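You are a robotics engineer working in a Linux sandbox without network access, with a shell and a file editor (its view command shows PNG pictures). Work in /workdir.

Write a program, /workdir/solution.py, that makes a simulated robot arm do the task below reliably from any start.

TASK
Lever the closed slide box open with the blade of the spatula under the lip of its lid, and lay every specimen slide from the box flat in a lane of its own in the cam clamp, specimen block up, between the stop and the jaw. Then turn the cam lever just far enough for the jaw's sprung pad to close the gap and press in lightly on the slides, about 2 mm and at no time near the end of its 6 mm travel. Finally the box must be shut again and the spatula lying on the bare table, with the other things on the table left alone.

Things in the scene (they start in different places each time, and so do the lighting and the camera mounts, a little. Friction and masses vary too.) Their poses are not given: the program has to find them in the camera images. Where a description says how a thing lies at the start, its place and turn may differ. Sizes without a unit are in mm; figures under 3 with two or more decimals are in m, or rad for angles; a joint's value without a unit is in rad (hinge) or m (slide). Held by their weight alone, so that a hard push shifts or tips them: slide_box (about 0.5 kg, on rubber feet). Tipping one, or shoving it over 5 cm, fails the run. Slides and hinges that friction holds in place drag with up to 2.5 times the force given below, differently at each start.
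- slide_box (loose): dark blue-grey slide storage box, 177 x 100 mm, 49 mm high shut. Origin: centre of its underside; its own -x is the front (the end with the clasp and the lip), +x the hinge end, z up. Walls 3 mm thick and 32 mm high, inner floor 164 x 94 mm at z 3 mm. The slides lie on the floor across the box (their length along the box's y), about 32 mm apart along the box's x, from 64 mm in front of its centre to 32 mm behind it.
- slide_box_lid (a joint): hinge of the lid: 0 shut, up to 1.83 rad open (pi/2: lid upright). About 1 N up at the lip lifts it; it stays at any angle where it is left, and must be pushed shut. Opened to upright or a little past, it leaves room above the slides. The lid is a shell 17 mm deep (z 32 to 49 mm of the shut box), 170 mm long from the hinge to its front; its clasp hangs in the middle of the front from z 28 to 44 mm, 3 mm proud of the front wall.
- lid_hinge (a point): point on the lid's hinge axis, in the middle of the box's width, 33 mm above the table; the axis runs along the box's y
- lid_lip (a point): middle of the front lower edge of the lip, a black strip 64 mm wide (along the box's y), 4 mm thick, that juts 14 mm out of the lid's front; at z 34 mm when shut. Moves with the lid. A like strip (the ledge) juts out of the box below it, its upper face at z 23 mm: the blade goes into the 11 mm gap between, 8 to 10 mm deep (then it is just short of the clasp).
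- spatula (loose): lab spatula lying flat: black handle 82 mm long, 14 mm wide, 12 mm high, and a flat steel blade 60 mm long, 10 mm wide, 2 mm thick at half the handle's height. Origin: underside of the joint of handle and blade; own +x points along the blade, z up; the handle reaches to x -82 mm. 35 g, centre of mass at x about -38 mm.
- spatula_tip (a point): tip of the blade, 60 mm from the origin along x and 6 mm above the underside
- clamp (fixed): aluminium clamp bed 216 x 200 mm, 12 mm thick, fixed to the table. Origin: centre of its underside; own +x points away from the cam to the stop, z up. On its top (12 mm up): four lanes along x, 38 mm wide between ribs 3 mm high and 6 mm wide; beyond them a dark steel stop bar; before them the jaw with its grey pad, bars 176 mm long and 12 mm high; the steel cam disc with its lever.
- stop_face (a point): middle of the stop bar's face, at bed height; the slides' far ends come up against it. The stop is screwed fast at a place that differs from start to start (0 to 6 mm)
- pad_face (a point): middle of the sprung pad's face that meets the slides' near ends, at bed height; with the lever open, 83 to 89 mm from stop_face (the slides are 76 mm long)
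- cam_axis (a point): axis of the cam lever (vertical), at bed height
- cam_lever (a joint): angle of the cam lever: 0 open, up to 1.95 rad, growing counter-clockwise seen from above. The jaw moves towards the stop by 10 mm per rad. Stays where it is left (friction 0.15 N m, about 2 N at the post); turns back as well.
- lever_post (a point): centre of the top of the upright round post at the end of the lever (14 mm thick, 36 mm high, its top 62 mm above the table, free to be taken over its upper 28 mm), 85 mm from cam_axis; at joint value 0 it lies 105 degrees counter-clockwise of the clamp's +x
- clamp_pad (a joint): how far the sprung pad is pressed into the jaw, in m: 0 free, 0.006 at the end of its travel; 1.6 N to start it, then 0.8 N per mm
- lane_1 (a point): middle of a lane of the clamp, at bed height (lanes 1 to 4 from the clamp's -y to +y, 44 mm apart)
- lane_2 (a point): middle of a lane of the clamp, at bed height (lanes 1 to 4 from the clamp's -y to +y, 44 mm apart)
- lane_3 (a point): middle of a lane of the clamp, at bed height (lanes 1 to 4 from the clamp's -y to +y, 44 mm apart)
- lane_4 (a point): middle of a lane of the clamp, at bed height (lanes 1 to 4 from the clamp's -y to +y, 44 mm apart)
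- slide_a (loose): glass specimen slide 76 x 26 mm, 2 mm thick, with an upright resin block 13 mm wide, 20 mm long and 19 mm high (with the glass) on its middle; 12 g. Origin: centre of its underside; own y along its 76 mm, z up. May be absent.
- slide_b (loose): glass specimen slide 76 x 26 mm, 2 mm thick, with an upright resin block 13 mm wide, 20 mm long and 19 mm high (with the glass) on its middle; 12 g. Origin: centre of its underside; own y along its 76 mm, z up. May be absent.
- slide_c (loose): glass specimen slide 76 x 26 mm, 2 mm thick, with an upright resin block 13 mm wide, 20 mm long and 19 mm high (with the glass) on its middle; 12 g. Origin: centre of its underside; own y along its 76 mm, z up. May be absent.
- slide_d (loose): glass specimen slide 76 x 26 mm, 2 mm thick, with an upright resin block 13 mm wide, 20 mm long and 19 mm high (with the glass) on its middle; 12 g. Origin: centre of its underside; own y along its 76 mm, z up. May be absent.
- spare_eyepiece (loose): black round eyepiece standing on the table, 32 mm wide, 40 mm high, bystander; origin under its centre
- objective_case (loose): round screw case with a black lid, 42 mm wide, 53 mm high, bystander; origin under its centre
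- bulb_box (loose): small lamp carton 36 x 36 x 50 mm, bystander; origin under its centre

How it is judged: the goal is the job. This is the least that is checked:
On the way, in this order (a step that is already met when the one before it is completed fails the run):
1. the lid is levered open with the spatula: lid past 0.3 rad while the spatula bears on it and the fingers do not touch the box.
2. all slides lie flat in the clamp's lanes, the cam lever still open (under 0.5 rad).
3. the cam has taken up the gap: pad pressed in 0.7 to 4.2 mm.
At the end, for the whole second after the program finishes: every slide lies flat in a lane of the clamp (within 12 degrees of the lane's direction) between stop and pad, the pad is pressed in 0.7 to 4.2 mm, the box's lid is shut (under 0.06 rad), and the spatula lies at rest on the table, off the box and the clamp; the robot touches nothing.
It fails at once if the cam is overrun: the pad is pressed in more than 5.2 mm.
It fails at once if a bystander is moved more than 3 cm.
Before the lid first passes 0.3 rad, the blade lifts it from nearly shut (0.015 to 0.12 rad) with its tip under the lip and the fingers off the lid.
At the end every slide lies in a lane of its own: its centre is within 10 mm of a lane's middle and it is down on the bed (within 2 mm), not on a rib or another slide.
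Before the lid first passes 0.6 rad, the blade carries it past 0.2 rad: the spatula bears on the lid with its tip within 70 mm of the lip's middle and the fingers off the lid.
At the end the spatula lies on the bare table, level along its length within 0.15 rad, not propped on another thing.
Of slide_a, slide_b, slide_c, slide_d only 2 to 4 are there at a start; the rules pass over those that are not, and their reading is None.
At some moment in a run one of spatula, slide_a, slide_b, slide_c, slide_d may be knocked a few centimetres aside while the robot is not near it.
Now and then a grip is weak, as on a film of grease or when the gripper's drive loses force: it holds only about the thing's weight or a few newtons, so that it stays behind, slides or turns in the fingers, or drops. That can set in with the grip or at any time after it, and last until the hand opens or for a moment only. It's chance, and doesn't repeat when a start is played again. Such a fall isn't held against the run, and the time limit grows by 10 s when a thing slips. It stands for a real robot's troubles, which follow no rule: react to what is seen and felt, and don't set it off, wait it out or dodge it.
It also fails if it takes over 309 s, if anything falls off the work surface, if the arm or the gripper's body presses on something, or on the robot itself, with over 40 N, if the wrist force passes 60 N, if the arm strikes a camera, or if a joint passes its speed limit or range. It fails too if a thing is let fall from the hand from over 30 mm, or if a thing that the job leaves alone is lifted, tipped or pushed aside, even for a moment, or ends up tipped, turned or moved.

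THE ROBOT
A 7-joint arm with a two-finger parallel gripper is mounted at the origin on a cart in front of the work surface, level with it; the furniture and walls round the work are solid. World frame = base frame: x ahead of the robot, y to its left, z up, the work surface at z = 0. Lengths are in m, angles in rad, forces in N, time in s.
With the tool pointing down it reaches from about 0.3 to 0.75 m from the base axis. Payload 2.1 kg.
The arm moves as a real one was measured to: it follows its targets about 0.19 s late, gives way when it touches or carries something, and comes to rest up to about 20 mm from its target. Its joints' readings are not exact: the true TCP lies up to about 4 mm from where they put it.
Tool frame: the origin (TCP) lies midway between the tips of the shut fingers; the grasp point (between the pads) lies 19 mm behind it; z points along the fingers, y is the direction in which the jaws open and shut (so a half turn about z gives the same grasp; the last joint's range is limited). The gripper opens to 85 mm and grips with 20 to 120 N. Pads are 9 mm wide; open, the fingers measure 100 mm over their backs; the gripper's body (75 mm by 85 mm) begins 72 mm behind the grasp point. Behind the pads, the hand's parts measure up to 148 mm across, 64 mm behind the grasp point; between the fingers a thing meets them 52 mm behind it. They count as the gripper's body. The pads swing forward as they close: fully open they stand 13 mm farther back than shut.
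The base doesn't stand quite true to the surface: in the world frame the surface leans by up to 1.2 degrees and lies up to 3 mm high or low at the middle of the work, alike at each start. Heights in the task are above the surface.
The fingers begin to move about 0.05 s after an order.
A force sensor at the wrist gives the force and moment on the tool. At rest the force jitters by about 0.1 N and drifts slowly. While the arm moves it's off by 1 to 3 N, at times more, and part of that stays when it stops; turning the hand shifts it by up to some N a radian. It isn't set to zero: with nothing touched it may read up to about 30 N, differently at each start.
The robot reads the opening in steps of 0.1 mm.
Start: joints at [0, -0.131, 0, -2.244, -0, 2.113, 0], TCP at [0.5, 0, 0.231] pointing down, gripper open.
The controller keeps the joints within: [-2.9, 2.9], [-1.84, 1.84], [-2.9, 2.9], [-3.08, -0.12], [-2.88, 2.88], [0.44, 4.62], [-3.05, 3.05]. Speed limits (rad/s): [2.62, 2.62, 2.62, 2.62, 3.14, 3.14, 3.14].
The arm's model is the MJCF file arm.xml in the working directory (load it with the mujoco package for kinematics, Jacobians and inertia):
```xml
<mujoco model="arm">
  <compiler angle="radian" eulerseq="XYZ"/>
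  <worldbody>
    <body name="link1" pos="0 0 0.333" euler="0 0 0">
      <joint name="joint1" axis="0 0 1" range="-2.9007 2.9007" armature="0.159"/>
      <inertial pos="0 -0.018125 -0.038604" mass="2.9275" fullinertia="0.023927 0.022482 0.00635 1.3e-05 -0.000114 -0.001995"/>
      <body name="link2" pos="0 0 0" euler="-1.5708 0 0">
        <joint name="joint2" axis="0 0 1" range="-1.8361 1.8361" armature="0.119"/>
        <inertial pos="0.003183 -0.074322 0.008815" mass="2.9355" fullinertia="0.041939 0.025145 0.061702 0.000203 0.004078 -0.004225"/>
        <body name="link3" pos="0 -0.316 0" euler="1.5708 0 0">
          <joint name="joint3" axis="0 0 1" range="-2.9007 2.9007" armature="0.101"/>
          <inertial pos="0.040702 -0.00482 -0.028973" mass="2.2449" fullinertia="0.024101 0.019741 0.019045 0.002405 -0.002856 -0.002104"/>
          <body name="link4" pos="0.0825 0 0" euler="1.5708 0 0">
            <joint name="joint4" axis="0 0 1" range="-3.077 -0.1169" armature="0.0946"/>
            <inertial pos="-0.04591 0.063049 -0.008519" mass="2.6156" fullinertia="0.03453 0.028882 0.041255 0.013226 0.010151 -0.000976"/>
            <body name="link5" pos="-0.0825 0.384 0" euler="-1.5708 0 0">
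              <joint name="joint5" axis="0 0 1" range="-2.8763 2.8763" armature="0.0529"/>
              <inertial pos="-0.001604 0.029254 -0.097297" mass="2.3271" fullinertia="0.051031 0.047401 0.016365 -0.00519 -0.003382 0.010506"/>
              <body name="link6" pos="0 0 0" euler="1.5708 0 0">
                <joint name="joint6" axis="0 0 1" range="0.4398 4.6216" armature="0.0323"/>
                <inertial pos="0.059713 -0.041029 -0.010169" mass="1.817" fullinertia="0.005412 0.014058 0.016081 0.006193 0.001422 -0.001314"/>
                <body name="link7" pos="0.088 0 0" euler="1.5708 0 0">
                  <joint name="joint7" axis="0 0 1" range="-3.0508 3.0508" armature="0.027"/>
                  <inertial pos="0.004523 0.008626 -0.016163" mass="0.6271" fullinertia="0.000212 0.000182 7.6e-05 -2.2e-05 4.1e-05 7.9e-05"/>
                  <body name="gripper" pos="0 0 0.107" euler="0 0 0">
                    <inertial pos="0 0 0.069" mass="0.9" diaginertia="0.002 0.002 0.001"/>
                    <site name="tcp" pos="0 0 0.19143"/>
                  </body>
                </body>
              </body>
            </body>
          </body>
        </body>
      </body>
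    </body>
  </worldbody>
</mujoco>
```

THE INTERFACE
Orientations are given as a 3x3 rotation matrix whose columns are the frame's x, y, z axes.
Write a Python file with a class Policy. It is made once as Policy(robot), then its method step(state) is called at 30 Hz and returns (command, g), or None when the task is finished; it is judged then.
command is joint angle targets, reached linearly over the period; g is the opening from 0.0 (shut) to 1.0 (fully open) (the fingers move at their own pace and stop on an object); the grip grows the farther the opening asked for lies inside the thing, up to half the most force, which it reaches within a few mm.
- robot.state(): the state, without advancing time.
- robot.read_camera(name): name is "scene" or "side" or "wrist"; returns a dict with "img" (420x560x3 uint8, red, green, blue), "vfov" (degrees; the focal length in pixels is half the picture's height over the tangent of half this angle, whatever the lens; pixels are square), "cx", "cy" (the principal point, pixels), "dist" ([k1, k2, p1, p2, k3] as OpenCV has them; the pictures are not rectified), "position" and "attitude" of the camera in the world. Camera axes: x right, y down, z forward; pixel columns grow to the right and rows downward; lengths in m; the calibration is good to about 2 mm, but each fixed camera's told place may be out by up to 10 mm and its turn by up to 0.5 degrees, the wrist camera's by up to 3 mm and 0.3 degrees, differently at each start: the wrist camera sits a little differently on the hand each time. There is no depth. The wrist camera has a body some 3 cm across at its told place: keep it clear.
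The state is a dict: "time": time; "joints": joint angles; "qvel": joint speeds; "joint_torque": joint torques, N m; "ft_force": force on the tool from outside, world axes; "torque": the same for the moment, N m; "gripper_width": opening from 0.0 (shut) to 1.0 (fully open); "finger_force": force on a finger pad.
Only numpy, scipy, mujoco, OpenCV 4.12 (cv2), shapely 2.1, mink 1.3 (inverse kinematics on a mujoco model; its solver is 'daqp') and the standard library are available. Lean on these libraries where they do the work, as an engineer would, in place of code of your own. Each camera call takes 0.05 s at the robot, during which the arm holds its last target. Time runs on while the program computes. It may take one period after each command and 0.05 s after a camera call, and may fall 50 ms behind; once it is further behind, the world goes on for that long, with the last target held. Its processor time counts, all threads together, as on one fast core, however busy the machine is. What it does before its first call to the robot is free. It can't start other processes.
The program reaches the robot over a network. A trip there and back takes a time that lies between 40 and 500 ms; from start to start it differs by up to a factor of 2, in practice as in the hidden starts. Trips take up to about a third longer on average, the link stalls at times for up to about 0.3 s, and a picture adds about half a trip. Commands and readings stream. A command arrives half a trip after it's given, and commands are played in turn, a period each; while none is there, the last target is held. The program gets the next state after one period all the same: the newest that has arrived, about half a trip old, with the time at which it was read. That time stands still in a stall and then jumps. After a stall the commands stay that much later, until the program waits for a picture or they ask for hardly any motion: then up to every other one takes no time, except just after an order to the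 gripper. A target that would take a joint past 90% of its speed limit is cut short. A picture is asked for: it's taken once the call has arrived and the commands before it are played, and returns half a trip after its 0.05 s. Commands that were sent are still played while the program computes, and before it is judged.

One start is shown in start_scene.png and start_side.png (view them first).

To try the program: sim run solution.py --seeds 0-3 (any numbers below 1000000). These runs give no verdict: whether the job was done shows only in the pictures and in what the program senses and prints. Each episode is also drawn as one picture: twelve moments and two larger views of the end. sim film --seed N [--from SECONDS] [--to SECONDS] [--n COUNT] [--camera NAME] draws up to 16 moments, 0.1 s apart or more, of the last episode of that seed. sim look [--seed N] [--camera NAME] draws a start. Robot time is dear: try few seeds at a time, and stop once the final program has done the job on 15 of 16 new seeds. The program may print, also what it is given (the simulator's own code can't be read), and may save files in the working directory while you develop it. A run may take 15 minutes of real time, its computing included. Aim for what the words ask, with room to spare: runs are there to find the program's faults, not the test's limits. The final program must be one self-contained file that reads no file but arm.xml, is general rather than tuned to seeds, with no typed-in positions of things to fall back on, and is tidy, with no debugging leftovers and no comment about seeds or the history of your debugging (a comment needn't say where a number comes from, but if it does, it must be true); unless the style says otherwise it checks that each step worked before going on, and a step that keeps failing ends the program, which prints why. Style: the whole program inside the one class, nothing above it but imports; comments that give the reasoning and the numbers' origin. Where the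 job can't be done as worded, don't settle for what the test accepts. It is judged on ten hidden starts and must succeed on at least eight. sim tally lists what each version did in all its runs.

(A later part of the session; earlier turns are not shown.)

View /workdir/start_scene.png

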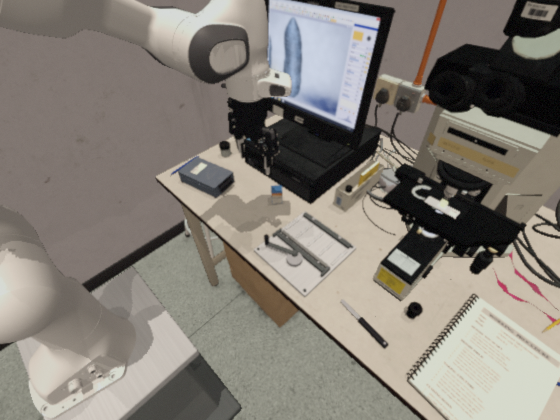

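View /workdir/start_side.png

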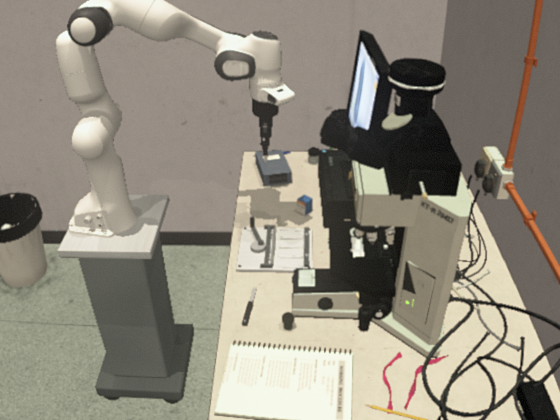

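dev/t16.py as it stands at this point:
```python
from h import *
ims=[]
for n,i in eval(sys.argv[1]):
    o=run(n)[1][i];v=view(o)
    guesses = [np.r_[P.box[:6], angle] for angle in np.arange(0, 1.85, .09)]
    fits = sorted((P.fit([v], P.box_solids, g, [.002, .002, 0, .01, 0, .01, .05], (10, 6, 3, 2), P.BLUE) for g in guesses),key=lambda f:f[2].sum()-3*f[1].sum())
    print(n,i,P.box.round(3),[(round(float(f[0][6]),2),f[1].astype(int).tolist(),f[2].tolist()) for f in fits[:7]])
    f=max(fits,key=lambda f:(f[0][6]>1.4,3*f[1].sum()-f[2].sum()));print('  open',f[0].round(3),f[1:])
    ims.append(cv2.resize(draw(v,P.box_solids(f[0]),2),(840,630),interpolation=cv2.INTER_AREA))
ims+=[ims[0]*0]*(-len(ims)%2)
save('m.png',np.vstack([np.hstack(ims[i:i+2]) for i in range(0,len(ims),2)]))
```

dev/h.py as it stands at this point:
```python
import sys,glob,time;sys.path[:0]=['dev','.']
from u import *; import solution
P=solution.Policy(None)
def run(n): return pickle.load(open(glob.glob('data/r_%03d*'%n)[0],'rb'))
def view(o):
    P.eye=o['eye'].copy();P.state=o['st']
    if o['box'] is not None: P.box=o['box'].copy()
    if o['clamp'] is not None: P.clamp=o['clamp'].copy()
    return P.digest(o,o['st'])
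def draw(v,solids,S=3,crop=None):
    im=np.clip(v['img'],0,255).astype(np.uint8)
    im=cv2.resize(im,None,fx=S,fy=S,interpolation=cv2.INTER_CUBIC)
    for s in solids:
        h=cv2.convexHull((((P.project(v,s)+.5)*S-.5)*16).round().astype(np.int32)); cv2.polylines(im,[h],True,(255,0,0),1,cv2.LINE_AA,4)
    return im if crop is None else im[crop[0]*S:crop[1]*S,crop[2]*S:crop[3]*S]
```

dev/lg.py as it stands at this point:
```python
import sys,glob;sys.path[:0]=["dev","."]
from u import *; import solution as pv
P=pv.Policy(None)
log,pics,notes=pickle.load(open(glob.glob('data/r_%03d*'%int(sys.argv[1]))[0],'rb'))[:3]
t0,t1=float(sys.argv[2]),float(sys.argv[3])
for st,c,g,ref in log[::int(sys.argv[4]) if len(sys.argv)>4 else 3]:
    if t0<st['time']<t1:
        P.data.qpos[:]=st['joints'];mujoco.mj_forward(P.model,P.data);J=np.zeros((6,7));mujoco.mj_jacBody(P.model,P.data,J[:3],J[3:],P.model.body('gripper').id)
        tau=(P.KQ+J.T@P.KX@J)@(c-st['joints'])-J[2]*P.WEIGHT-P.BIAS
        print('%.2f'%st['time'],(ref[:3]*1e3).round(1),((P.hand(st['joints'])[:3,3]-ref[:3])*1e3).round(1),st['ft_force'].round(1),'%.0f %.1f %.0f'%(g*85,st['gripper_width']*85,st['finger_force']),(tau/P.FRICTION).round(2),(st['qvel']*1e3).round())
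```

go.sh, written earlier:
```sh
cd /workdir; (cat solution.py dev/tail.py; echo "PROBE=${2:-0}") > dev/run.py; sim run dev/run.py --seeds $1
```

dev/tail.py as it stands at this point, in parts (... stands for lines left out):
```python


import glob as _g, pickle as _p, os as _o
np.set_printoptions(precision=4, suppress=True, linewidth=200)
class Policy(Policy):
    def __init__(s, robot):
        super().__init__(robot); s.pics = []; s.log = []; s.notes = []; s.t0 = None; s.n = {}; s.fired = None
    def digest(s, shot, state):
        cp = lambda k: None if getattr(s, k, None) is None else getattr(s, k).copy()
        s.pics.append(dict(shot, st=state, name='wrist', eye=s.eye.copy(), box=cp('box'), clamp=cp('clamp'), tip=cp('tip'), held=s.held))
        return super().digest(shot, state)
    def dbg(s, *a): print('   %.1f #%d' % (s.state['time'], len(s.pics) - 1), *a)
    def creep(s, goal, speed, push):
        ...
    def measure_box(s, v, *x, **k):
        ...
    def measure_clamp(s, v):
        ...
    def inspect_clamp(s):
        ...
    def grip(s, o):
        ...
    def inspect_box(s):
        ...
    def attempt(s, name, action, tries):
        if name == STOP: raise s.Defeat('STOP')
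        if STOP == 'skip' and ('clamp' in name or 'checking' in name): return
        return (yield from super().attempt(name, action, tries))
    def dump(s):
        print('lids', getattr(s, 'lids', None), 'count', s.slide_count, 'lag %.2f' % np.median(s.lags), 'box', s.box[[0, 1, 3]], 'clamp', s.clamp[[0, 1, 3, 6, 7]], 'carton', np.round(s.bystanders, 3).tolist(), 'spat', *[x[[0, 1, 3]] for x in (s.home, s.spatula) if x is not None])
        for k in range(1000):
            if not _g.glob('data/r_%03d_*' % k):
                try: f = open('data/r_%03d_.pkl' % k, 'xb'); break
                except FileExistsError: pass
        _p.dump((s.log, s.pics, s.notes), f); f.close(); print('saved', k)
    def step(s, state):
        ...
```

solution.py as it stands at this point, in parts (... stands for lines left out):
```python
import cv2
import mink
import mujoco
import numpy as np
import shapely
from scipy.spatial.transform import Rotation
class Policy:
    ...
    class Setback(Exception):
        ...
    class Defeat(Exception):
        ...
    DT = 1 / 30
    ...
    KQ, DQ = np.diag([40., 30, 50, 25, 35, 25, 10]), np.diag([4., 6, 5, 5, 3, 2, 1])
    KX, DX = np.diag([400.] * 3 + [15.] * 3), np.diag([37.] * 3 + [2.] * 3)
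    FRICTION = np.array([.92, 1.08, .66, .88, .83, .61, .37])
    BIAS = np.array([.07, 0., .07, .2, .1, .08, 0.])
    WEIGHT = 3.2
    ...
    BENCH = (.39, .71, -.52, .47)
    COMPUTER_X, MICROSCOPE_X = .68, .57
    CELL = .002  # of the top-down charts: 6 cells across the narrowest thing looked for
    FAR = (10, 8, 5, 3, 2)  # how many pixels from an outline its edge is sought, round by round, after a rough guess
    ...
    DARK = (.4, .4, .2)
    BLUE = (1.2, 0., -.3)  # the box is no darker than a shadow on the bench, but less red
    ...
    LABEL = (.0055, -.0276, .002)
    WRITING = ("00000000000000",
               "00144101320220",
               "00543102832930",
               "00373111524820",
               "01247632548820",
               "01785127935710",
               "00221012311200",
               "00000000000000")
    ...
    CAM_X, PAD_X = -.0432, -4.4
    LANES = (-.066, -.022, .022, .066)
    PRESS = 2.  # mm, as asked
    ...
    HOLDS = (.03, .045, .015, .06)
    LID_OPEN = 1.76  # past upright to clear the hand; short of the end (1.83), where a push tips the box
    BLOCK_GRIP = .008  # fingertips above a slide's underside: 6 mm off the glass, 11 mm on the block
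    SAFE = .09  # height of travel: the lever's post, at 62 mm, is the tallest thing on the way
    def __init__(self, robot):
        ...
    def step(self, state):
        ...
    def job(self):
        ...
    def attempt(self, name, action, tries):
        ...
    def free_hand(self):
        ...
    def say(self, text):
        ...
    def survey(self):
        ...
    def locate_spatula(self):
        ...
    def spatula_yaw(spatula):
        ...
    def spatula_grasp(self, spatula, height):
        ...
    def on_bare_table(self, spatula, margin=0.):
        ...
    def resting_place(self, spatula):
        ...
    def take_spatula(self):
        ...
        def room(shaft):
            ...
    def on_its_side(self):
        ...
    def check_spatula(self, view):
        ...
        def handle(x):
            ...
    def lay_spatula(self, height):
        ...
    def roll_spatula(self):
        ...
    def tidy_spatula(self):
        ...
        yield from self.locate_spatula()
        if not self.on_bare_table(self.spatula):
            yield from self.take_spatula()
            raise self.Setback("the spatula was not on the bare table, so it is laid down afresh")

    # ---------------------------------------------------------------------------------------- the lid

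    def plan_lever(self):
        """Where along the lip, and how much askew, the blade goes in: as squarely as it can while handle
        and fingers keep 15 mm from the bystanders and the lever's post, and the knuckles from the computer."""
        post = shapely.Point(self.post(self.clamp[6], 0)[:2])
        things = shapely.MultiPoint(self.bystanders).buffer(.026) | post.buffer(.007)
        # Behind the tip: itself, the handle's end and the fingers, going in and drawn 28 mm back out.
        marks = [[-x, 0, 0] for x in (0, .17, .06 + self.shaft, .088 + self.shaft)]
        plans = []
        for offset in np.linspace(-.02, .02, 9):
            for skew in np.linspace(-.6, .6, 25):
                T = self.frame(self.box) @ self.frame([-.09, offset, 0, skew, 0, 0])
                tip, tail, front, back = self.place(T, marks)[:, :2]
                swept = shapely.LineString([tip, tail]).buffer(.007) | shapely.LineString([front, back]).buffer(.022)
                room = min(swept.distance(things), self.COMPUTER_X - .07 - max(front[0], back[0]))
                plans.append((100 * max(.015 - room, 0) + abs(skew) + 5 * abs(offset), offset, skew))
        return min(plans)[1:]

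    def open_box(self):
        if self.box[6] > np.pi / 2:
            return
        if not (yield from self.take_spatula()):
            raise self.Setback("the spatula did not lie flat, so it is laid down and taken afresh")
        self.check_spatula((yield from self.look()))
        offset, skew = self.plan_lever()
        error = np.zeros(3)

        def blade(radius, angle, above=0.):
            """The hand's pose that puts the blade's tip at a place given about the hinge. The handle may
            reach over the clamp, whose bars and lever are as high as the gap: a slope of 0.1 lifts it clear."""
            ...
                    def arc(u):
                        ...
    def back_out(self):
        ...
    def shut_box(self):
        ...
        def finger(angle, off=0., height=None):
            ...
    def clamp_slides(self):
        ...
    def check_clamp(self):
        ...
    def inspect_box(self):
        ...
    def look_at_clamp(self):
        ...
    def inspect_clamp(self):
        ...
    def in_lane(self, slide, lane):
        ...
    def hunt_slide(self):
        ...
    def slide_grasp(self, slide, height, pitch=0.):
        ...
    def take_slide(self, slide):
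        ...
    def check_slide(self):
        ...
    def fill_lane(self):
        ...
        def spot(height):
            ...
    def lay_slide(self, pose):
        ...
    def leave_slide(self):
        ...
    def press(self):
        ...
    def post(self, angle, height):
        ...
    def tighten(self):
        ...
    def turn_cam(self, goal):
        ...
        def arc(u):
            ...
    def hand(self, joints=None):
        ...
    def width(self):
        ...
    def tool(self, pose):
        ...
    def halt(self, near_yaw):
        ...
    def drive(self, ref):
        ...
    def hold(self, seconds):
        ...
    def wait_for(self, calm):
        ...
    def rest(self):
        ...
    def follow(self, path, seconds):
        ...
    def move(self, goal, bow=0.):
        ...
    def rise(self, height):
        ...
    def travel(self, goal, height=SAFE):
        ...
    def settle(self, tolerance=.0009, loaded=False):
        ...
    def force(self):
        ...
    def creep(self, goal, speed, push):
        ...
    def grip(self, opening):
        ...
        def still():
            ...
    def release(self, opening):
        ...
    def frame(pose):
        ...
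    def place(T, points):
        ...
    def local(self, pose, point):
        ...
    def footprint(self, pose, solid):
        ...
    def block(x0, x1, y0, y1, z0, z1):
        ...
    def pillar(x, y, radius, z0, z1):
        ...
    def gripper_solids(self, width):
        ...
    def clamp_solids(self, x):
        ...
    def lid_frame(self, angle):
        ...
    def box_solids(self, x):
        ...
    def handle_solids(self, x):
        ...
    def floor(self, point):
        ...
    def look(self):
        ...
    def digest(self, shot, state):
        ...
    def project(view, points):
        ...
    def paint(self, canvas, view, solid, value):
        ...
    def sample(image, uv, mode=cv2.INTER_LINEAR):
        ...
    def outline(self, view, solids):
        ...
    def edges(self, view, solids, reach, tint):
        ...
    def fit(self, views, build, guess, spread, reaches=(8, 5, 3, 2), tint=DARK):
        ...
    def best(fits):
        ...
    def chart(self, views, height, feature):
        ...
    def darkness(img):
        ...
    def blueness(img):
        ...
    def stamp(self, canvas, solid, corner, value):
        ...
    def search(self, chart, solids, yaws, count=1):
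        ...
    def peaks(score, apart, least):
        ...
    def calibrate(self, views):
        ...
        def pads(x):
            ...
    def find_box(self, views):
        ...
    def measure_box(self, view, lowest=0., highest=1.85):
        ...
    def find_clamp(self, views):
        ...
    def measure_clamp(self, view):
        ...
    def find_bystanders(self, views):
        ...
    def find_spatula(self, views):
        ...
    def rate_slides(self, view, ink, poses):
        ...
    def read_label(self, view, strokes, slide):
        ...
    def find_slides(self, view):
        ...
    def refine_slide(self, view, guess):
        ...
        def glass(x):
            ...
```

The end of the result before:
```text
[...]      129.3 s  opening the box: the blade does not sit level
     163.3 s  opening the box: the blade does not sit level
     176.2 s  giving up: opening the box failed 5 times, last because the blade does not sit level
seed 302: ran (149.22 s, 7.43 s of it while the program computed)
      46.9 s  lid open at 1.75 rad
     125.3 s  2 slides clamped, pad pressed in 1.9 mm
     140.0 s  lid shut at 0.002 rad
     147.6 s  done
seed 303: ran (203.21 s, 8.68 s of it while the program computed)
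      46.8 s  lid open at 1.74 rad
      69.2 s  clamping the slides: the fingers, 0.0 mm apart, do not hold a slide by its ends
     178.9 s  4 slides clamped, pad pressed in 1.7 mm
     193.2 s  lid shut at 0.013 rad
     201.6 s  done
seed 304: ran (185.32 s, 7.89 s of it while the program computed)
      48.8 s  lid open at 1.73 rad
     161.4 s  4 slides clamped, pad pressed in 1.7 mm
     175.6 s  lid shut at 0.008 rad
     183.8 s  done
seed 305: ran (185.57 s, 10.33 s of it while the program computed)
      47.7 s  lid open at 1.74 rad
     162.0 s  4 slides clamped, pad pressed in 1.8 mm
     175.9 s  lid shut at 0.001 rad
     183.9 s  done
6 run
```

```bash
cd /workdir && sed -i "s/    def dump(s):/    def free_hand(s):\n        if STOP == 'first': raise s.Defeat('STOP')\n        yield from super().free_hand()\n    def dump(s):/" dev/tail.py && sh dev/go.sh 301 "" a first | cut -c1-220; python dev/t16.py '(55,6)' | cut -c1-300; python - <<'E'
import sys;sys.path.insert(0,'dev')
from h import *
import glob
for f in sorted(glob.glob('data/r_0[45]*'))+['data/r_019_.pkl','data/r_020_.pkl']:
    n=int(f[7:10]);log,pics,notes=run(n)
    k=[(t,g,r) for t,_,g,r in notes if r is not None and t<45]
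    if len(k)>1 and len(pics)>6:
        o=pics[6];print(n,'table z %.1f'%(k[0][2][2]*1e3),'lip touch %.1f'%((k[1][2]-k[1][1])[2]*1e3),'tip',(o['tip']*1e3).round(1),'box z %.1f'%(o['box'][2]*1e3),'clamp z %.1f'%(o['clamp'][2]*1e3))
E
```

View /workdir/m.png

```text
seed 301: ran (30.87 s, 2.02 s of it while the program computed)
  peaks (forces smoothed over 0.04 s; joint_speed as a share of its limit): {'wrist_N': 6.09, 'joint_speed': 0.66}
  printed:
       18.5 #4 touch 1.5 14.9 [-1.4  1.2]
       29.4 #6 touch 1.2 22.8 [-0.4  0.3]
      29.4 s  opening the box: the blade does not sit level
      29.4 s  giving up: STOP
    lids [-0.004] count 0 lag 0.30 box [0.5669 0.2624 1.7959] clamp [ 0.5159 -0.1077  0.0255  0.1012 80.3105] carton [[0.576, 0.086], [0.554, -0.466]] spat [ 0.5093 -0.3569  1.831 ] [ 0.5107 -0.3554  1.8285]
    saved 55
seed 301 drawn, picture: /workdir/pics/film_76_301.png
1 run
41 table z 2.9 lip touch 10.4 tip [-120.7    0.    -3. ] box z -0.3 clamp z -0.2
42 table z 2.5 lip touch 10.0 tip [-90.4   0.   -3.3] box z -0.8 clamp z 0.3
43 table z 7.1 lip touch 5.9 tip [-89.4   0.   -0. ] box z -1.1 clamp z -0.2
44 table z 6.2 lip touch 5.7 tip [-89.2   0.   -0.9] box z 0.1 clamp z 0.1
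45 table z 2.9 lip touch 9.1 tip [-120.7    0.    -3. ] box z -0.3 clamp z -0.2
46 table z 7.1 lip touch 16.1 tip [-90.8   0.   -0. ] box z -1.1 clamp z -0.2
47 table z 2.5 lip touch 8.4 tip [-90.3   0.   -3.2] box z 0.0 clamp z 0.3
48 table z 3.6 lip touch 10.9 tip [-90.5   0.   -2.7] box z 0.8 clamp z -1.0
49 table z 2.6 lip touch 13.4 tip [-90.    0.   -3.4] box z 0.1 clamp z 0.1
51 table z 7.5 lip touch 9.2 tip [-89.4   0.    0.2] box z -0.6 clamp z -0.8
52 table z 3.4 lip touch 13.9 tip [-89.9   0.   -3.1] box z -1.2 clamp z 0.1
53 table z 2.9 lip touch 12.4 tip [-88.9   0.   -3.1] box z 0.1 clamp z -0.1
54 table z 7.5 lip touch 8.8 tip [-89.4   0.    0.1] box z -0.6 clamp z -0.8
55 table z 5.3 lip touch 22.8 tip [-89.6   0.   -1.3] box z 0.6 clamp z 0.4
19 table z 2.2 lip touch 15.9 tip [-89.9   0.   -2.8] box z -1.5 clamp z -1.5
20 table z 2.2 lip touch 9.1 tip [-89.9   0.   -3.4] box z -0.3 clamp z -1.2
Traceback (most recent call last):
  File "/workdir/dev/t16.py", line 3, in <module>
    for n,i in eval(sys.argv[1]):
        ^^^
TypeError: cannot unpack non-iterable int object
```

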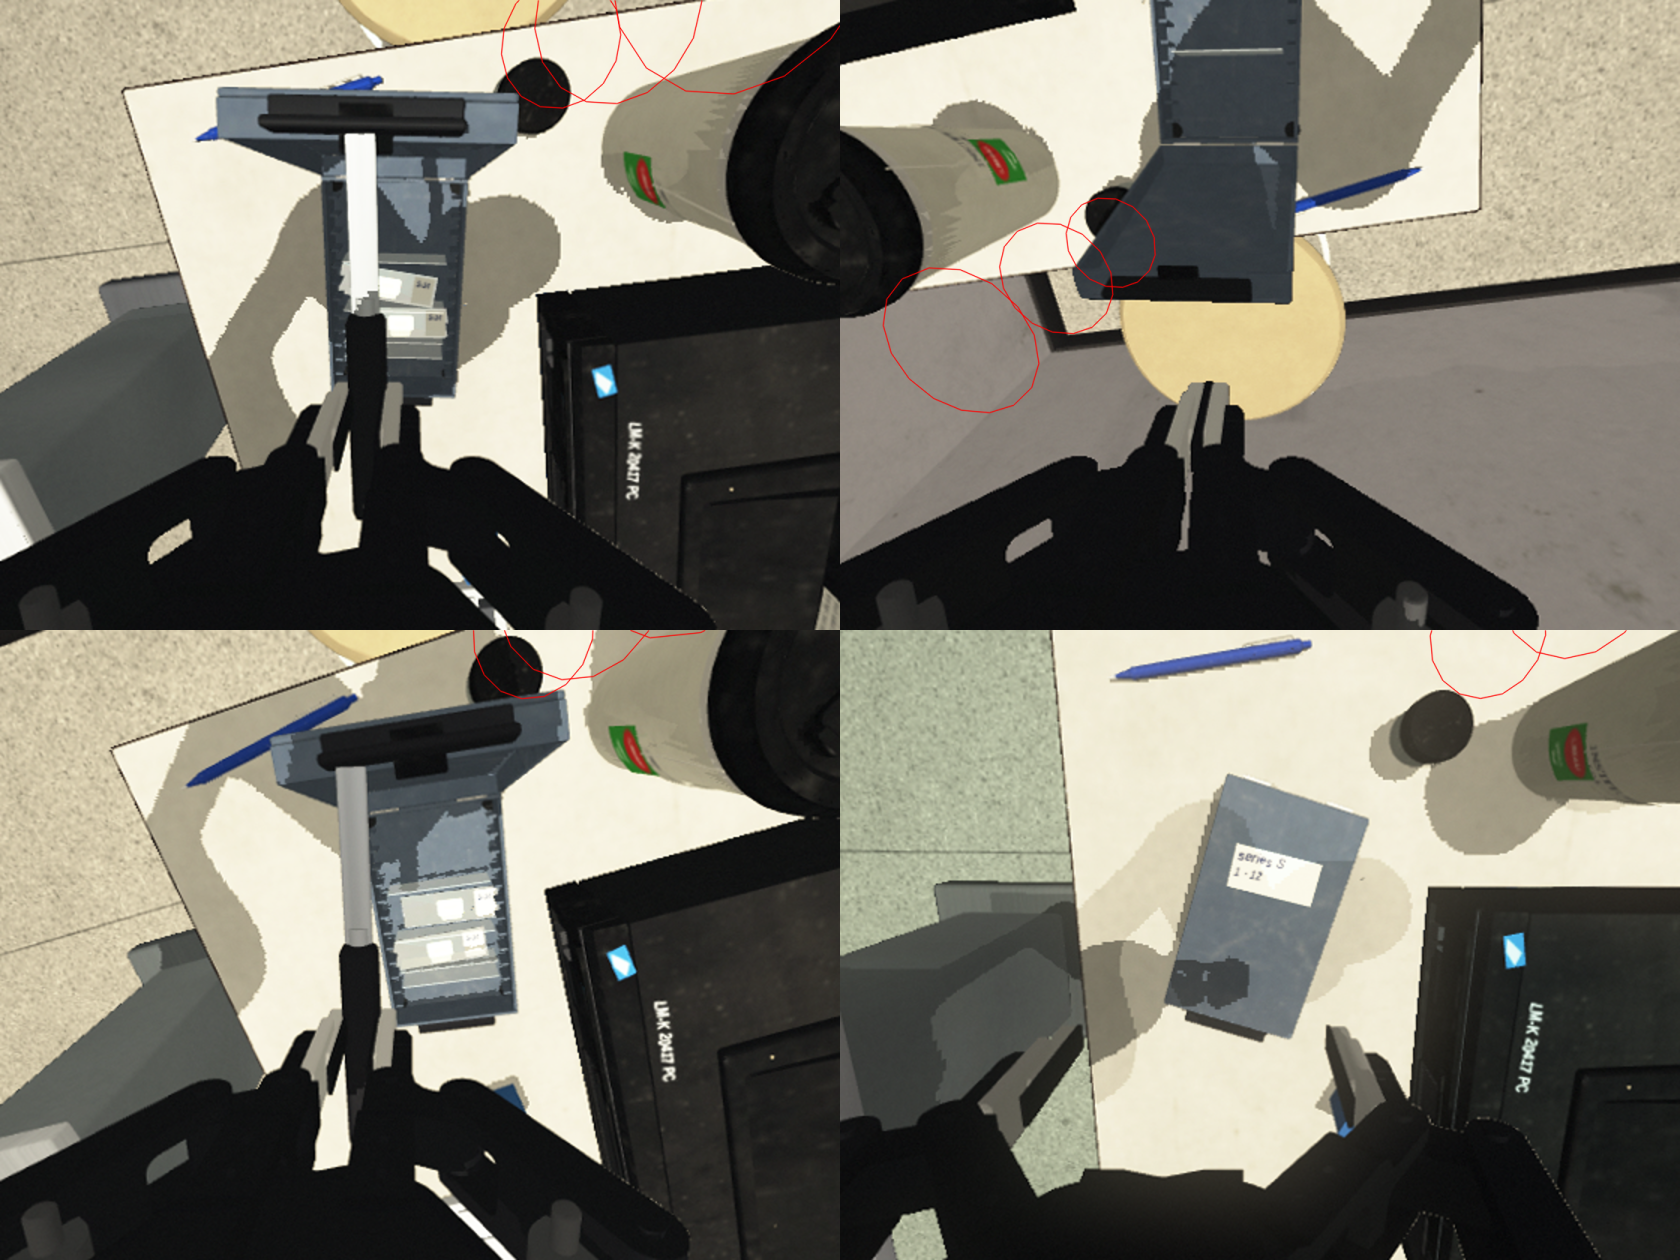

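```bash
cd /workdir && python - <<'E'
import sys;sys.path.insert(0,'dev')
from h import *
log,pics,notes=run(55);o=pics[6];v=view(o);P.bystanders=[np.array([.576,.086]),np.array([.554,-.466])];P.shaft=.03
print('plan',P.plan_lever());P.box=P.measure_box(v);print(P.box,o['box'])
t,_,g,r=notes[-1];st=[l[0] for l in log if l[0]['time']<t][-1];T=P.hand(st['joints'])
print('hand',T[:3,3],'tip in box',P.local(P.box,P.place(T,o['tip']))*1e3,'tail',P.place(T,o['tip']+[.142,0,0]))
save('m2.png',draw(v,P.box_solids(P.box)+[P.pillar(576,86,26,50,50.1),P.place(v['hand'],P.block(0,142,-5,5,-1,1)+o['tip'])],2))
E
python dev/lg.py 55 26.5 29.6 4 | cut -c1-80; sim film --seed 301 --from 25.5 --to 29.3 --n 4 --camera wrist;  sim film --seed 301 --from 29.2 --to 29.3 --n 2 --camera side; python - <<'E'
import cv2,glob,os,numpy as np
f=sorted(glob.glob('pics/part_*_301.png'),key=os.path.getmtime)[-2:];ims=[cv2.imread(x) for x in f+['m2.png']]
cv2.imwrite('m.png',np.vstack([np.pad(i,((0,0),(0,1200-i.shape[1]),(0,0))) for i in ims]))
E
```

View /workdir/m.png

```text
plan (np.float64(0.005000000000000001), np.float64(0.0))
[ 0.5669  0.2624  0.0006  1.7959  0.     -0.0009 -0.0038] [0.567  0.2608 0.0006 1.7924 0.     0.     0.    ]
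hand [0.6023 0.0842 0.058 ] tip in box [-92.3689   5.2471  49.873 ] tail [0.6139 0.0335 0.0645]
26.58 [602.7  83.8  67.2] [-0.6 -4.1  4.9] [-1.  -7.6  7.6] 0 10.1 59 [ 0.34  5.
26.73 [602.7  83.9  59. ] [-0.7 -0.  11. ] [-1.1 -8.3  7.6] 0 10.1 59 [-1.04  3.
26.86 [602.7  83.9  57.3] [-0.8 -0.  10. ] [-0.7 -8.4  8.4] 0 10.1 59 [-1.05  3.
27.00 [602.7  83.9  57.3] [-1.1 -0.6  1.4] [-1.1 -8.   6.9] 0 10.1 59 [-0.82  1.
27.11 [602.7  83.9  57.3] [ 0.2 -0.5  0.6] [-0.9 -7.6  8.9] 0 10.1 59 [-0.74  1.
27.25 [602.7  83.9  57.3] [ 0.4 -0.5  0.6] [-1.2 -7.8  8.6] 0 10.1 59 [-0.74  1.
27.40 [602.7  83.9  57.3] [ 0.4 -0.5  0.6] [-1.2 -7.8  8.6] 0 10.1 59 [-0.75  1.
27.53 [602.7  83.9  57.3] [ 0.4 -0.5  0.6] [-1.2 -7.8  8.6] 0 10.1 59 [-0.74  1.
27.67 [602.7  83.9  57.3] [ 0.4 -0.5  0.6] [-1.2 -7.8  8.6] 0 10.1 59 [-0.75  1.
27.79 [602.7  83.9  56.2] [ 0.4 -0.5  1.6] [-1.1 -7.7  8.7] 0 10.1 59 [-0.75  1.
27.93 [602.7  83.9  55.2] [ 0.4 -0.5  2.7] [-1.1 -7.9  8.7] 0 10.1 59 [-0.75  2.
28.06 [602.7  83.9  54.1] [ 0.5 -0.5  3.6] [-1.1 -7.7  9.2] 0 10.1 59 [-0.76  2.
28.20 [602.7  83.9  53. ] [ 0.6 -0.5  4.6] [-1.3 -7.8  9.6] 0 10.1 59 [-0.76  2.
28.31 [602.7  83.9  52.5] [ 0.9 -0.4  5. ] [-1.1 -7.5 10.1] 0 10.1 59 [-0.78  2.
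28.47 [602.7  83.9  52.5] [ 1.3 -0.3  4.8] [-1.2 -7.6 10.7] 0 10.1 60 [-0.78  2.
28.58 [602.7  83.9  52.5] [ 1.5 -0.2  4.8] [-1.2 -7.5 10.6] 0 10.1 60 [-0.79  2.
28.73 [602.7  83.9  52.5] [ 1.5 -0.2  4.8] [-1.3 -7.5 10.7] 0 10.1 60 [-0.79  2.
28.86 [602.7  83.9  53.5] [ 1.5 -0.2  3.8] [-1.2 -7.5 10.7] 0 10.1 60 [-0.75 -1.
29.00 [602.7  83.9  56.9] [ 1.5 -0.2  0.4] [-1.4 -7.5 10.7] 0 10.1 60 [ 1.27 -0.
29.13 [602.7  83.9  57.3] [ 1.4 -0.2  0.5] [-1.2 -7.7  8.1] 0 10.1 59 [ 1.3  -0.
29.27 [602.7  83.9  57.3] [ 0.1 -0.1  0.9] [-1.3 -7.9  8.1] 0 10.1 59 [ 1.2  -0.
29.39 [602.7  83.9  57.3] [-0.3  0.3  0.8] [-1.  -7.7  8.4] 0 10.1 59 [ 1.03 -0.
picture: /workdir/pics/part_10_301.png
picture: /workdir/pics/part_11_301.png
```

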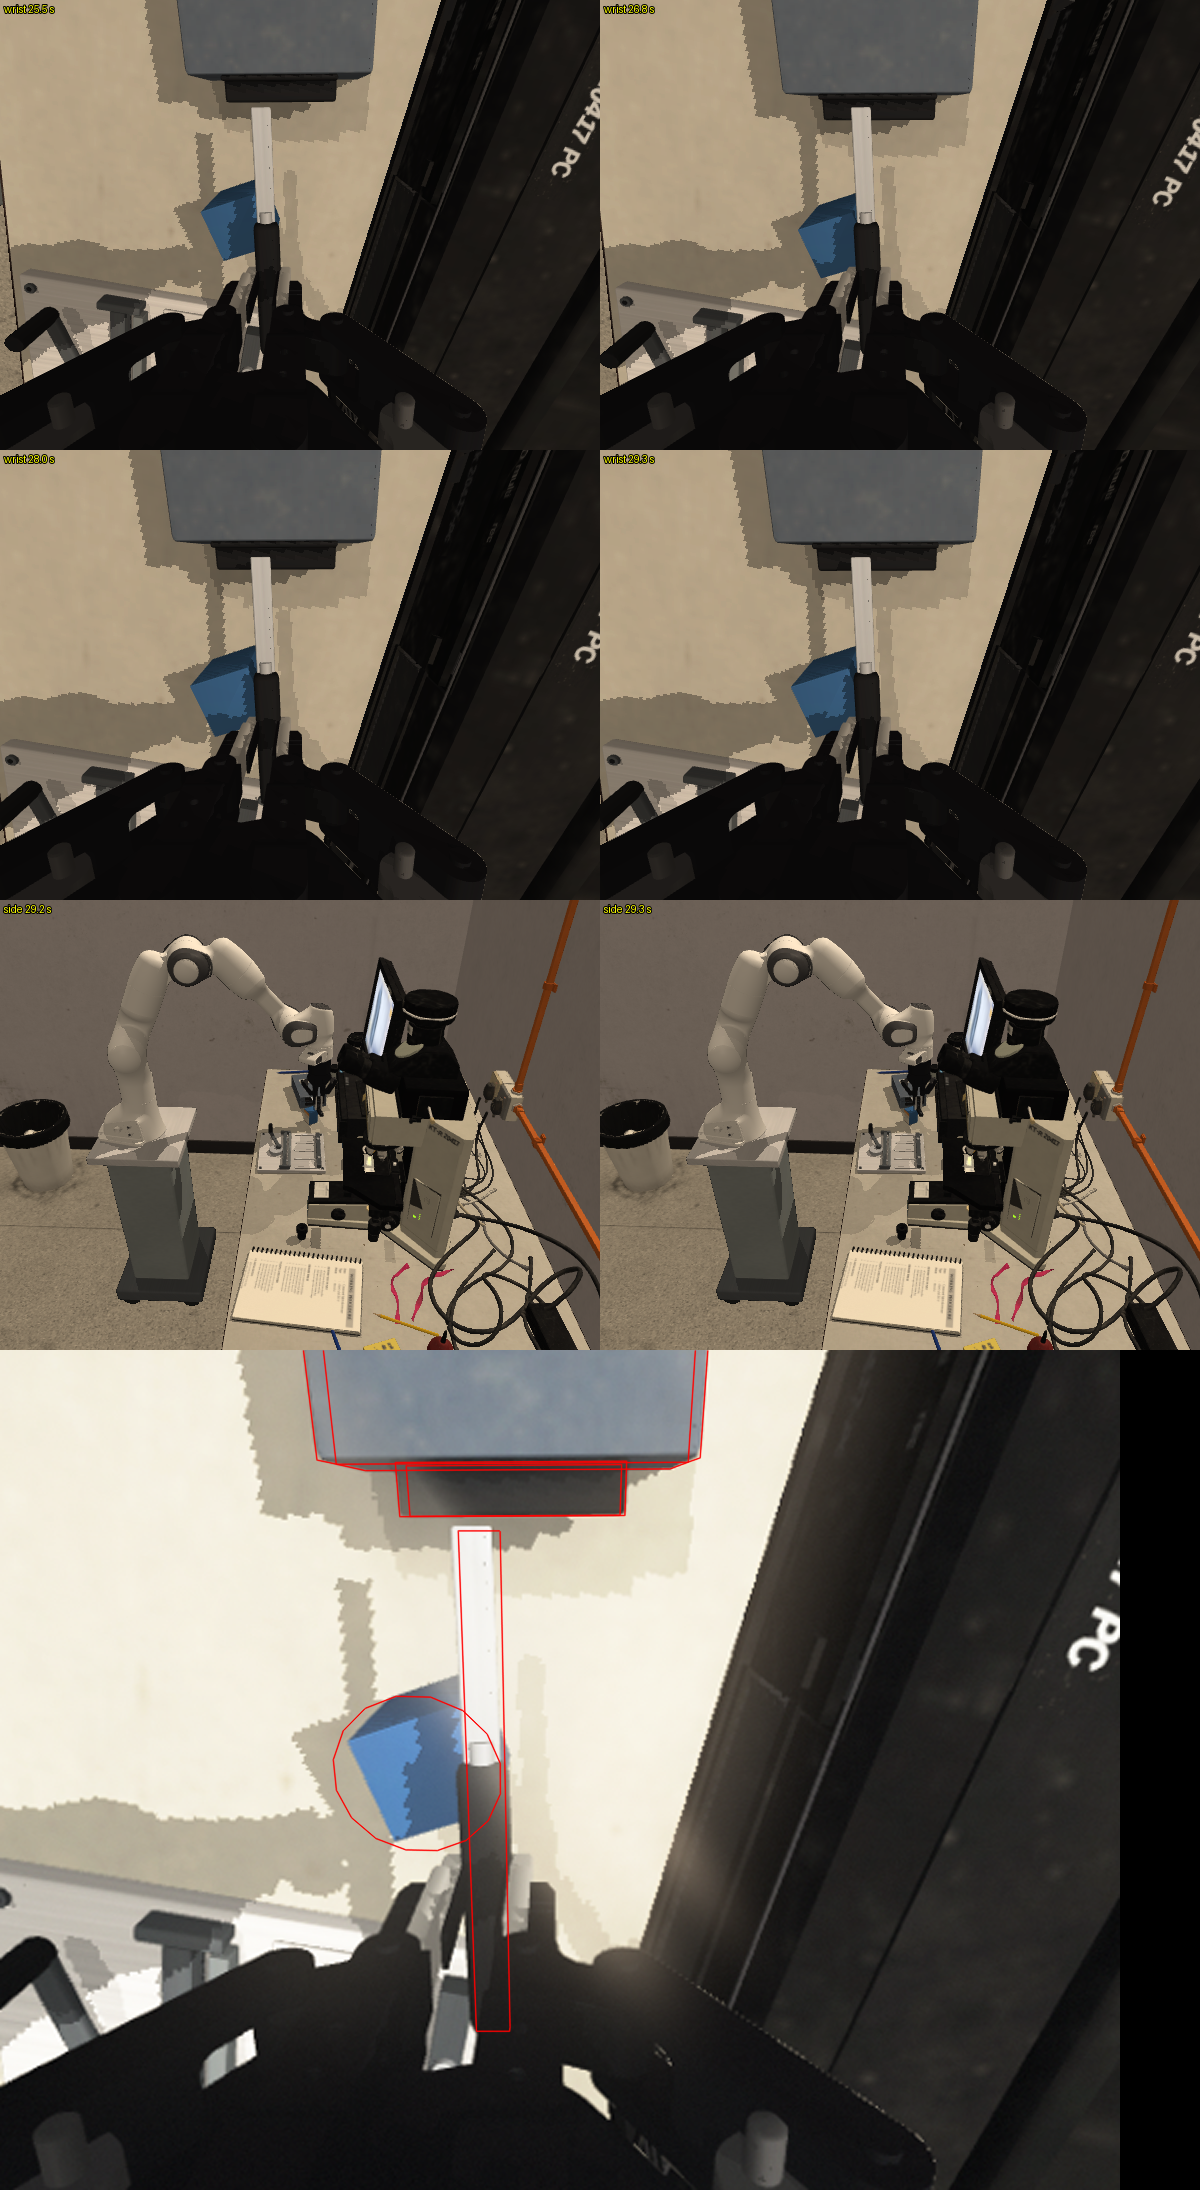

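```bash
cd /workdir && python - <<'E'
s=open('solution.py').read()
a=s.index("    def plan_lever");b=s.index("    def open_box")
s=s[:a]+'''    def plan_lever(self):
        """Where along the lip, and how much askew, the blade goes in: as squarely as it can while handle
        and fingers keep 15 mm from the bystanders and the lever's post, and the knuckles from the computer."""
        things = shapely.points([*self.bystanders, self.post(self.clamp[6], 0)[:2]])
        radii = np.array([.026] * len(self.bystanders) + [.007])  # the carton's is half its diagonal
        grasp = -60 - 1000 * self.shaft
        # Seen from above, about the tip, and long enough for the 28 mm that they are drawn back.
        handle, fingers = self.block(-170, 0, -7, 7, 0, 0), self.block(grasp - 37, grasp + 9, -20, 20, 0, 0)
        knuckles = self.block(grasp - 45, grasp + 17, -70, 70, 0, 0)
        plans = []
        for offset in np.linspace(-.024, .024, 7):
            for skew in np.linspace(-1.1, 1.1, 23):
                pose = [*self.place(self.frame(self.box), [-.09, offset, 0]), self.box[3] + skew, 0, 0]
                swept = self.footprint(pose, handle) | self.footprint(pose, fingers)
                room = min(*(swept.distance(things) - radii), self.COMPUTER_X - self.footprint(pose, knuckles).bounds[2])
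                # The last joint must still be in its range when the hand has come abreast of the box.
                if np.arctan2(self.box[1] + .04, self.box[0] - .05) - (pose[3] - np.pi) < 2.95:
                    plans.append((100 * max(.015 - room, 0) + abs(skew) + 5 * abs(offset), room, offset, skew))
        _, room, offset, skew = min([p for p in plans if p[1] > 0] or plans)
        if room <= 0:
            raise self.Setback("there is no way to the lip past the other things")
        return offset, skew

'''+s[b:]
open('solution.py','w').write(s)
E
cat > dev/t24.py <<'E'
from h import *
import inspect,textwrap,shapely
src=textwrap.dedent(inspect.getsource(solution.Policy.plan_lever)).replace('if room <= 0','if 0').replace('return offset, skew','return offset, skew, room')
ns=dict(solution.__dict__);exec(src,ns);P.shaft=.03
for n in (55,10,42,20,11,8,2,24,29):
    o=run(n)[1][-1] if n in(24,29) else run(n)[1][6]
    vs=[view(x) for x in run(n)[1][:4]]
    try:P.box=P.find_box(vs);P.clamp=P.find_clamp(vs);P.bystanders=P.find_bystanders(vs)
    except Exception: continue
    t=time.process_time();r=ns['plan_lever'](P);print(n,P.box[[0,1,3]].round(3),(P.local(P.box,[*P.bystanders[0],0])[:2]*1e3).round(),np.round(r,3),'%.2fs'%(time.process_time()-t))
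g=np.random.default_rng(0);R=[]
while len(R)<400:
    P.box=np.array([g.uniform(.47,.595),g.uniform(.19,.31),0,g.uniform(1.27,1.86),0,0,0]);c=np.array([g.uniform(.56,.635) if g.random()<.9 else g.uniform(.51,.56),g.uniform(.04,.125)])
    P.clamp=np.array([g.uniform(.515,.55),g.uniform(-.175,-.045),0,g.uniform(-.15,.15),0,0,g.uniform(0,.2),82,0])
    fb=P.footprint(P.box,P.block(-99,85,-50,50,0,0));fc=P.footprint(P.clamp,P.block(-108,108,-100,100,0,0));p=shapely.Point(c)
    if min(fb.distance(p),fc.distance(p))<.04:continue
    P.bystanders=[c];R.append([*ns['plan_lever'](P),*P.box[[0,1,3]],*c])
R=np.array(R);print('room<0',(R[:,2]<=0).mean(),'room<5',(R[:,2]<.005).mean(),'skew>.6',(abs(R[:,1])>.65).mean(),'skew>.9',(abs(R[:,1])>.95).mean());print(R[np.argsort(R[:,2])[:6]].round(3))
E
python dev/t24.py
```

```text
55 [0.567 0.259 1.792] [-173.   29.] [ 0.024 -0.8    0.015] 0.13s
10 [0.552 0.257 1.57 ] [-155.  -22.] [ 0.024 -0.2    0.02 ] 0.10s
42 [0.548 0.205 1.732] [-158.   54.] [-0.008  0.     0.018] 0.15s
20 [0.524 0.288 1.766] [-250.   -8.] [ 0.016 -0.2    0.017] 0.14s
11 [0.588 0.28  1.43 ] [-198.  -32.] [ 0.024 -0.1    0.02 ] 0.06s
8 [0.546 0.257 1.473] [-184.  -58.] [0.008 0.    0.02 ] 0.06s
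2 [0.563 0.301 1.715] [-187.   -0.] [ 0.016 -0.5    0.015] 0.06s
24 [0.548 0.205 1.732] [-158.   54.] [-0.008  0.     0.018] 0.07s
29 [0.561 0.269 1.409] [-175.  -50.] [0.016 0.    0.02 ] 0.07s
room<0 0.0025 room<5 0.005 skew>.6 0.05 skew>.9 0.015
[[ 0.008 -0.2   -0.001  0.593  0.274  1.798  0.563  0.089]
 [ 0.024 -1.     0.     0.595  0.22   1.736  0.565  0.064]
 [-0.024  0.     0.005  0.582  0.268  1.509  0.544  0.097]
 [-0.008  0.     0.008  0.579  0.252  1.635  0.543  0.079]
 [ 0.024 -0.8    0.011  0.593  0.281  1.572  0.564  0.124]
 [-0.024  0.2    0.013  0.578  0.191  1.385  0.539  0.051]]
```

Call bash:
```json
{"restart": true}
```

```bash
cd /workdir && python - <<'E'
s=open('dev/runa.py').read();open('dev/prev.py','w').write(s[:s.index('\n\nimport glob as _g')].rstrip()+'\n')
E
diff dev/prev.py solution.py | grep -c '^[<>]'; diff dev/prev.py solution.py | grep '^[0-9]'; python -m py_compile solution.py && grep -n -i "seed\|debug\|trace\|pickle\|open(" solution.py; nproc; timeout 330 sim run solution.py --seeds 301,306,307,308 > f1.txt 2>&1; grep -v "laid in\|printed" f1.txt
```

```text
30
319,322c319,324
324,331c326,337
4
```

```bash
cd /workdir; cat f1.txt; timeout 15 sim tally | tail -4; ps aux --sort=-%cpu | head -5 | cut -c1-150; ls -lt --time-style=+%T pics | head -5; timeout 170 sh dev/go.sh 301 "" c "laying the spatula down" 2>&1 | cut -c1-200
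```

```text
version 24, dev/runa.py: 2 runs, on seeds 10,209; peak wrist force 8 N, highest fall 0 mm, largest shift of a thing to be left alone 0 mm
version 25, solution.py: 6 runs, on seeds 300-305; peak wrist force 11 N, highest fall 0 mm, largest shift of a thing to be left alone 4 mm
version 26, dev/runa.py: 1 runs, on seeds 301; peak wrist force 6 N, highest fall 0 mm, largest shift of a thing to be left alone 0 mm
version 27, solution.py as it stands: 4 runs, on seeds 301,306-308; peak wrist force 6 N, highest fall 0 mm, largest shift of a thing to be left alone 0 mm
USER       PID %CPU %MEM    VSZ   RSS TTY      STAT START   TIME COMMAND
root      3353  0.9  0.0      0     0 ?        I    10:46   1:01 [kdamond.0]
root        59  0.0  0.0      0     0 ?        SN   08:50   0:11 [khugepaged]
total 92888
-rw-r--r-- 1 agent agent  338689 12:30:42 part_11_301.png
-rw-r--r-- 1 agent agent  574770 12:30:38 part_10_301.png
-rw-r--r-- 1 agent agent  991144 12:30:03 film_76_301.png
-rw-r--r-- 1 agent agent 1074526 12:27:59 film_75_305.png
seed 301: ran (48.29 s, 2.83 s of it while the program computed)
  peaks (forces smoothed over 0.04 s; joint_speed as a share of its limit): {'wrist_N': 6.1, 'joint_speed': 0.66}
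  printed:
       18.3 #4 touch 1.5 14.9 [-1.4  1.2]
       31.2 #6 touch 1.2 10.6 [0.4 1.3]
      46.9 s  lid open at 1.79 rad
      46.9 s  giving up: STOP
    lids [0.017, 0.199, 0.442, 1.011, 1.787] count 0 lag 0.28 box [0.5666 0.2627 1.8003] clamp [ 0.5159 -0.1077  0.0255  0.1012 80.3105] carton [[0.576, 0.086], [0.554, -0.466]] spat [ 0.5093 -0.3569 
    saved 56
```

```bash
cd /workdir && timeout 15 sim tally | tail -9 | cut -c1-190; timeout 40 python - <<'E'
import cv2,glob,numpy as np,ast
t=ast.parse(open('solution.py').read());print([type(n).__name__ for n in t.body])
ims=[]
for s in (200,201,202,203,204,205,206,207,208,300,302,303,304,305):
    f=sorted(glob.glob('pics/film_*_%d.png'%s))[0];i=cv2.imread(f)[675:]
    i=np.hstack([cv2.resize(i[:300,100:500],(300,225),interpolation=cv2.INTER_AREA),cv2.resize(i[150:375,800:1000],(200,225))]);cv2.putText(i,str(s),(3,218),0,.7,(0,255,255),2);ims.append(i)
ims+=[ims[0]*0]*(-len(ims)%4)
cv2.imwrite('m.png',np.vstack([np.hstack(ims[k:k+4]) for k in range(0,len(ims),4)]))
E
```

View /workdir/m.png

```text
version 20, dev/runa.py: 1 runs, on seeds 16; peak wrist force 3 N, highest fall 0 mm, largest shift of a thing to be left alone 0 mm
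version 21, solution.py: 10 runs, on seeds 200-209; peak wrist force 11 N, highest fall 15 mm, largest shift of a thing to be left alone 0 mm
version 22, dev/runa.py: 1 runs, on seeds 209; peak wrist force 6 N, highest fall 0 mm, largest shift of a thing to be left alone 0 mm
version 23, dev/runb.py: 1 runs, on seeds 207; peak wrist force 6 N, highest fall 0 mm, largest shift of a thing to be left alone 0 mm
version 24, dev/runa.py: 2 runs, on seeds 10,209; peak wrist force 8 N, highest fall 0 mm, largest shift of a thing to be left alone 0 mm
version 25, solution.py: 6 runs, on seeds 300-305; peak wrist force 11 N, highest fall 0 mm, largest shift of a thing to be left alone 4 mm
version 26, dev/runa.py: 1 runs, on seeds 301; peak wrist force 6 N, highest fall 0 mm, largest shift of a thing to be left alone 0 mm
version 27, solution.py as it stands: 4 runs, on seeds 301,306-308; peak wrist force 6 N, highest fall 0 mm, largest shift of a thing to be left alone 0 mm
version 28, dev/runc.py: 1 runs, on seeds 301; peak wrist force 6 N, highest fall 0 mm, largest shift of a thing to be left alone 0 mm
['Import', 'Import', 'Import', 'Import', 'Import', 'ImportFrom', 'ClassDef']
```

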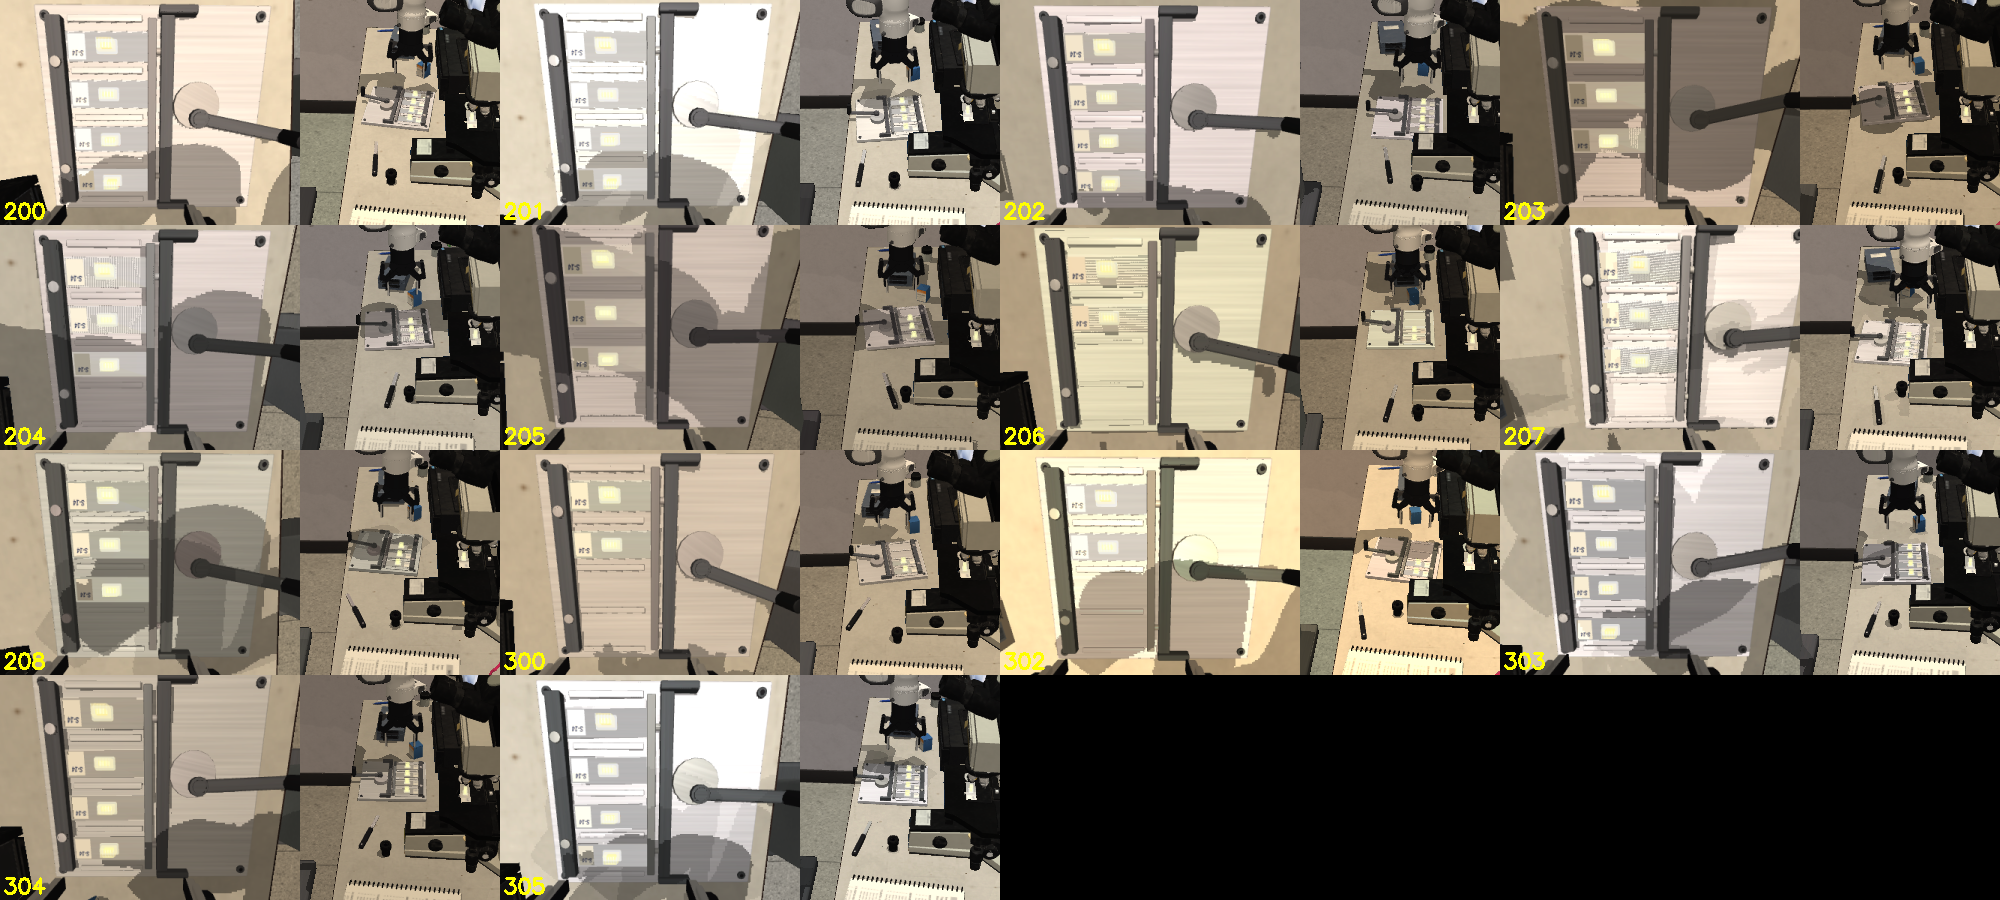

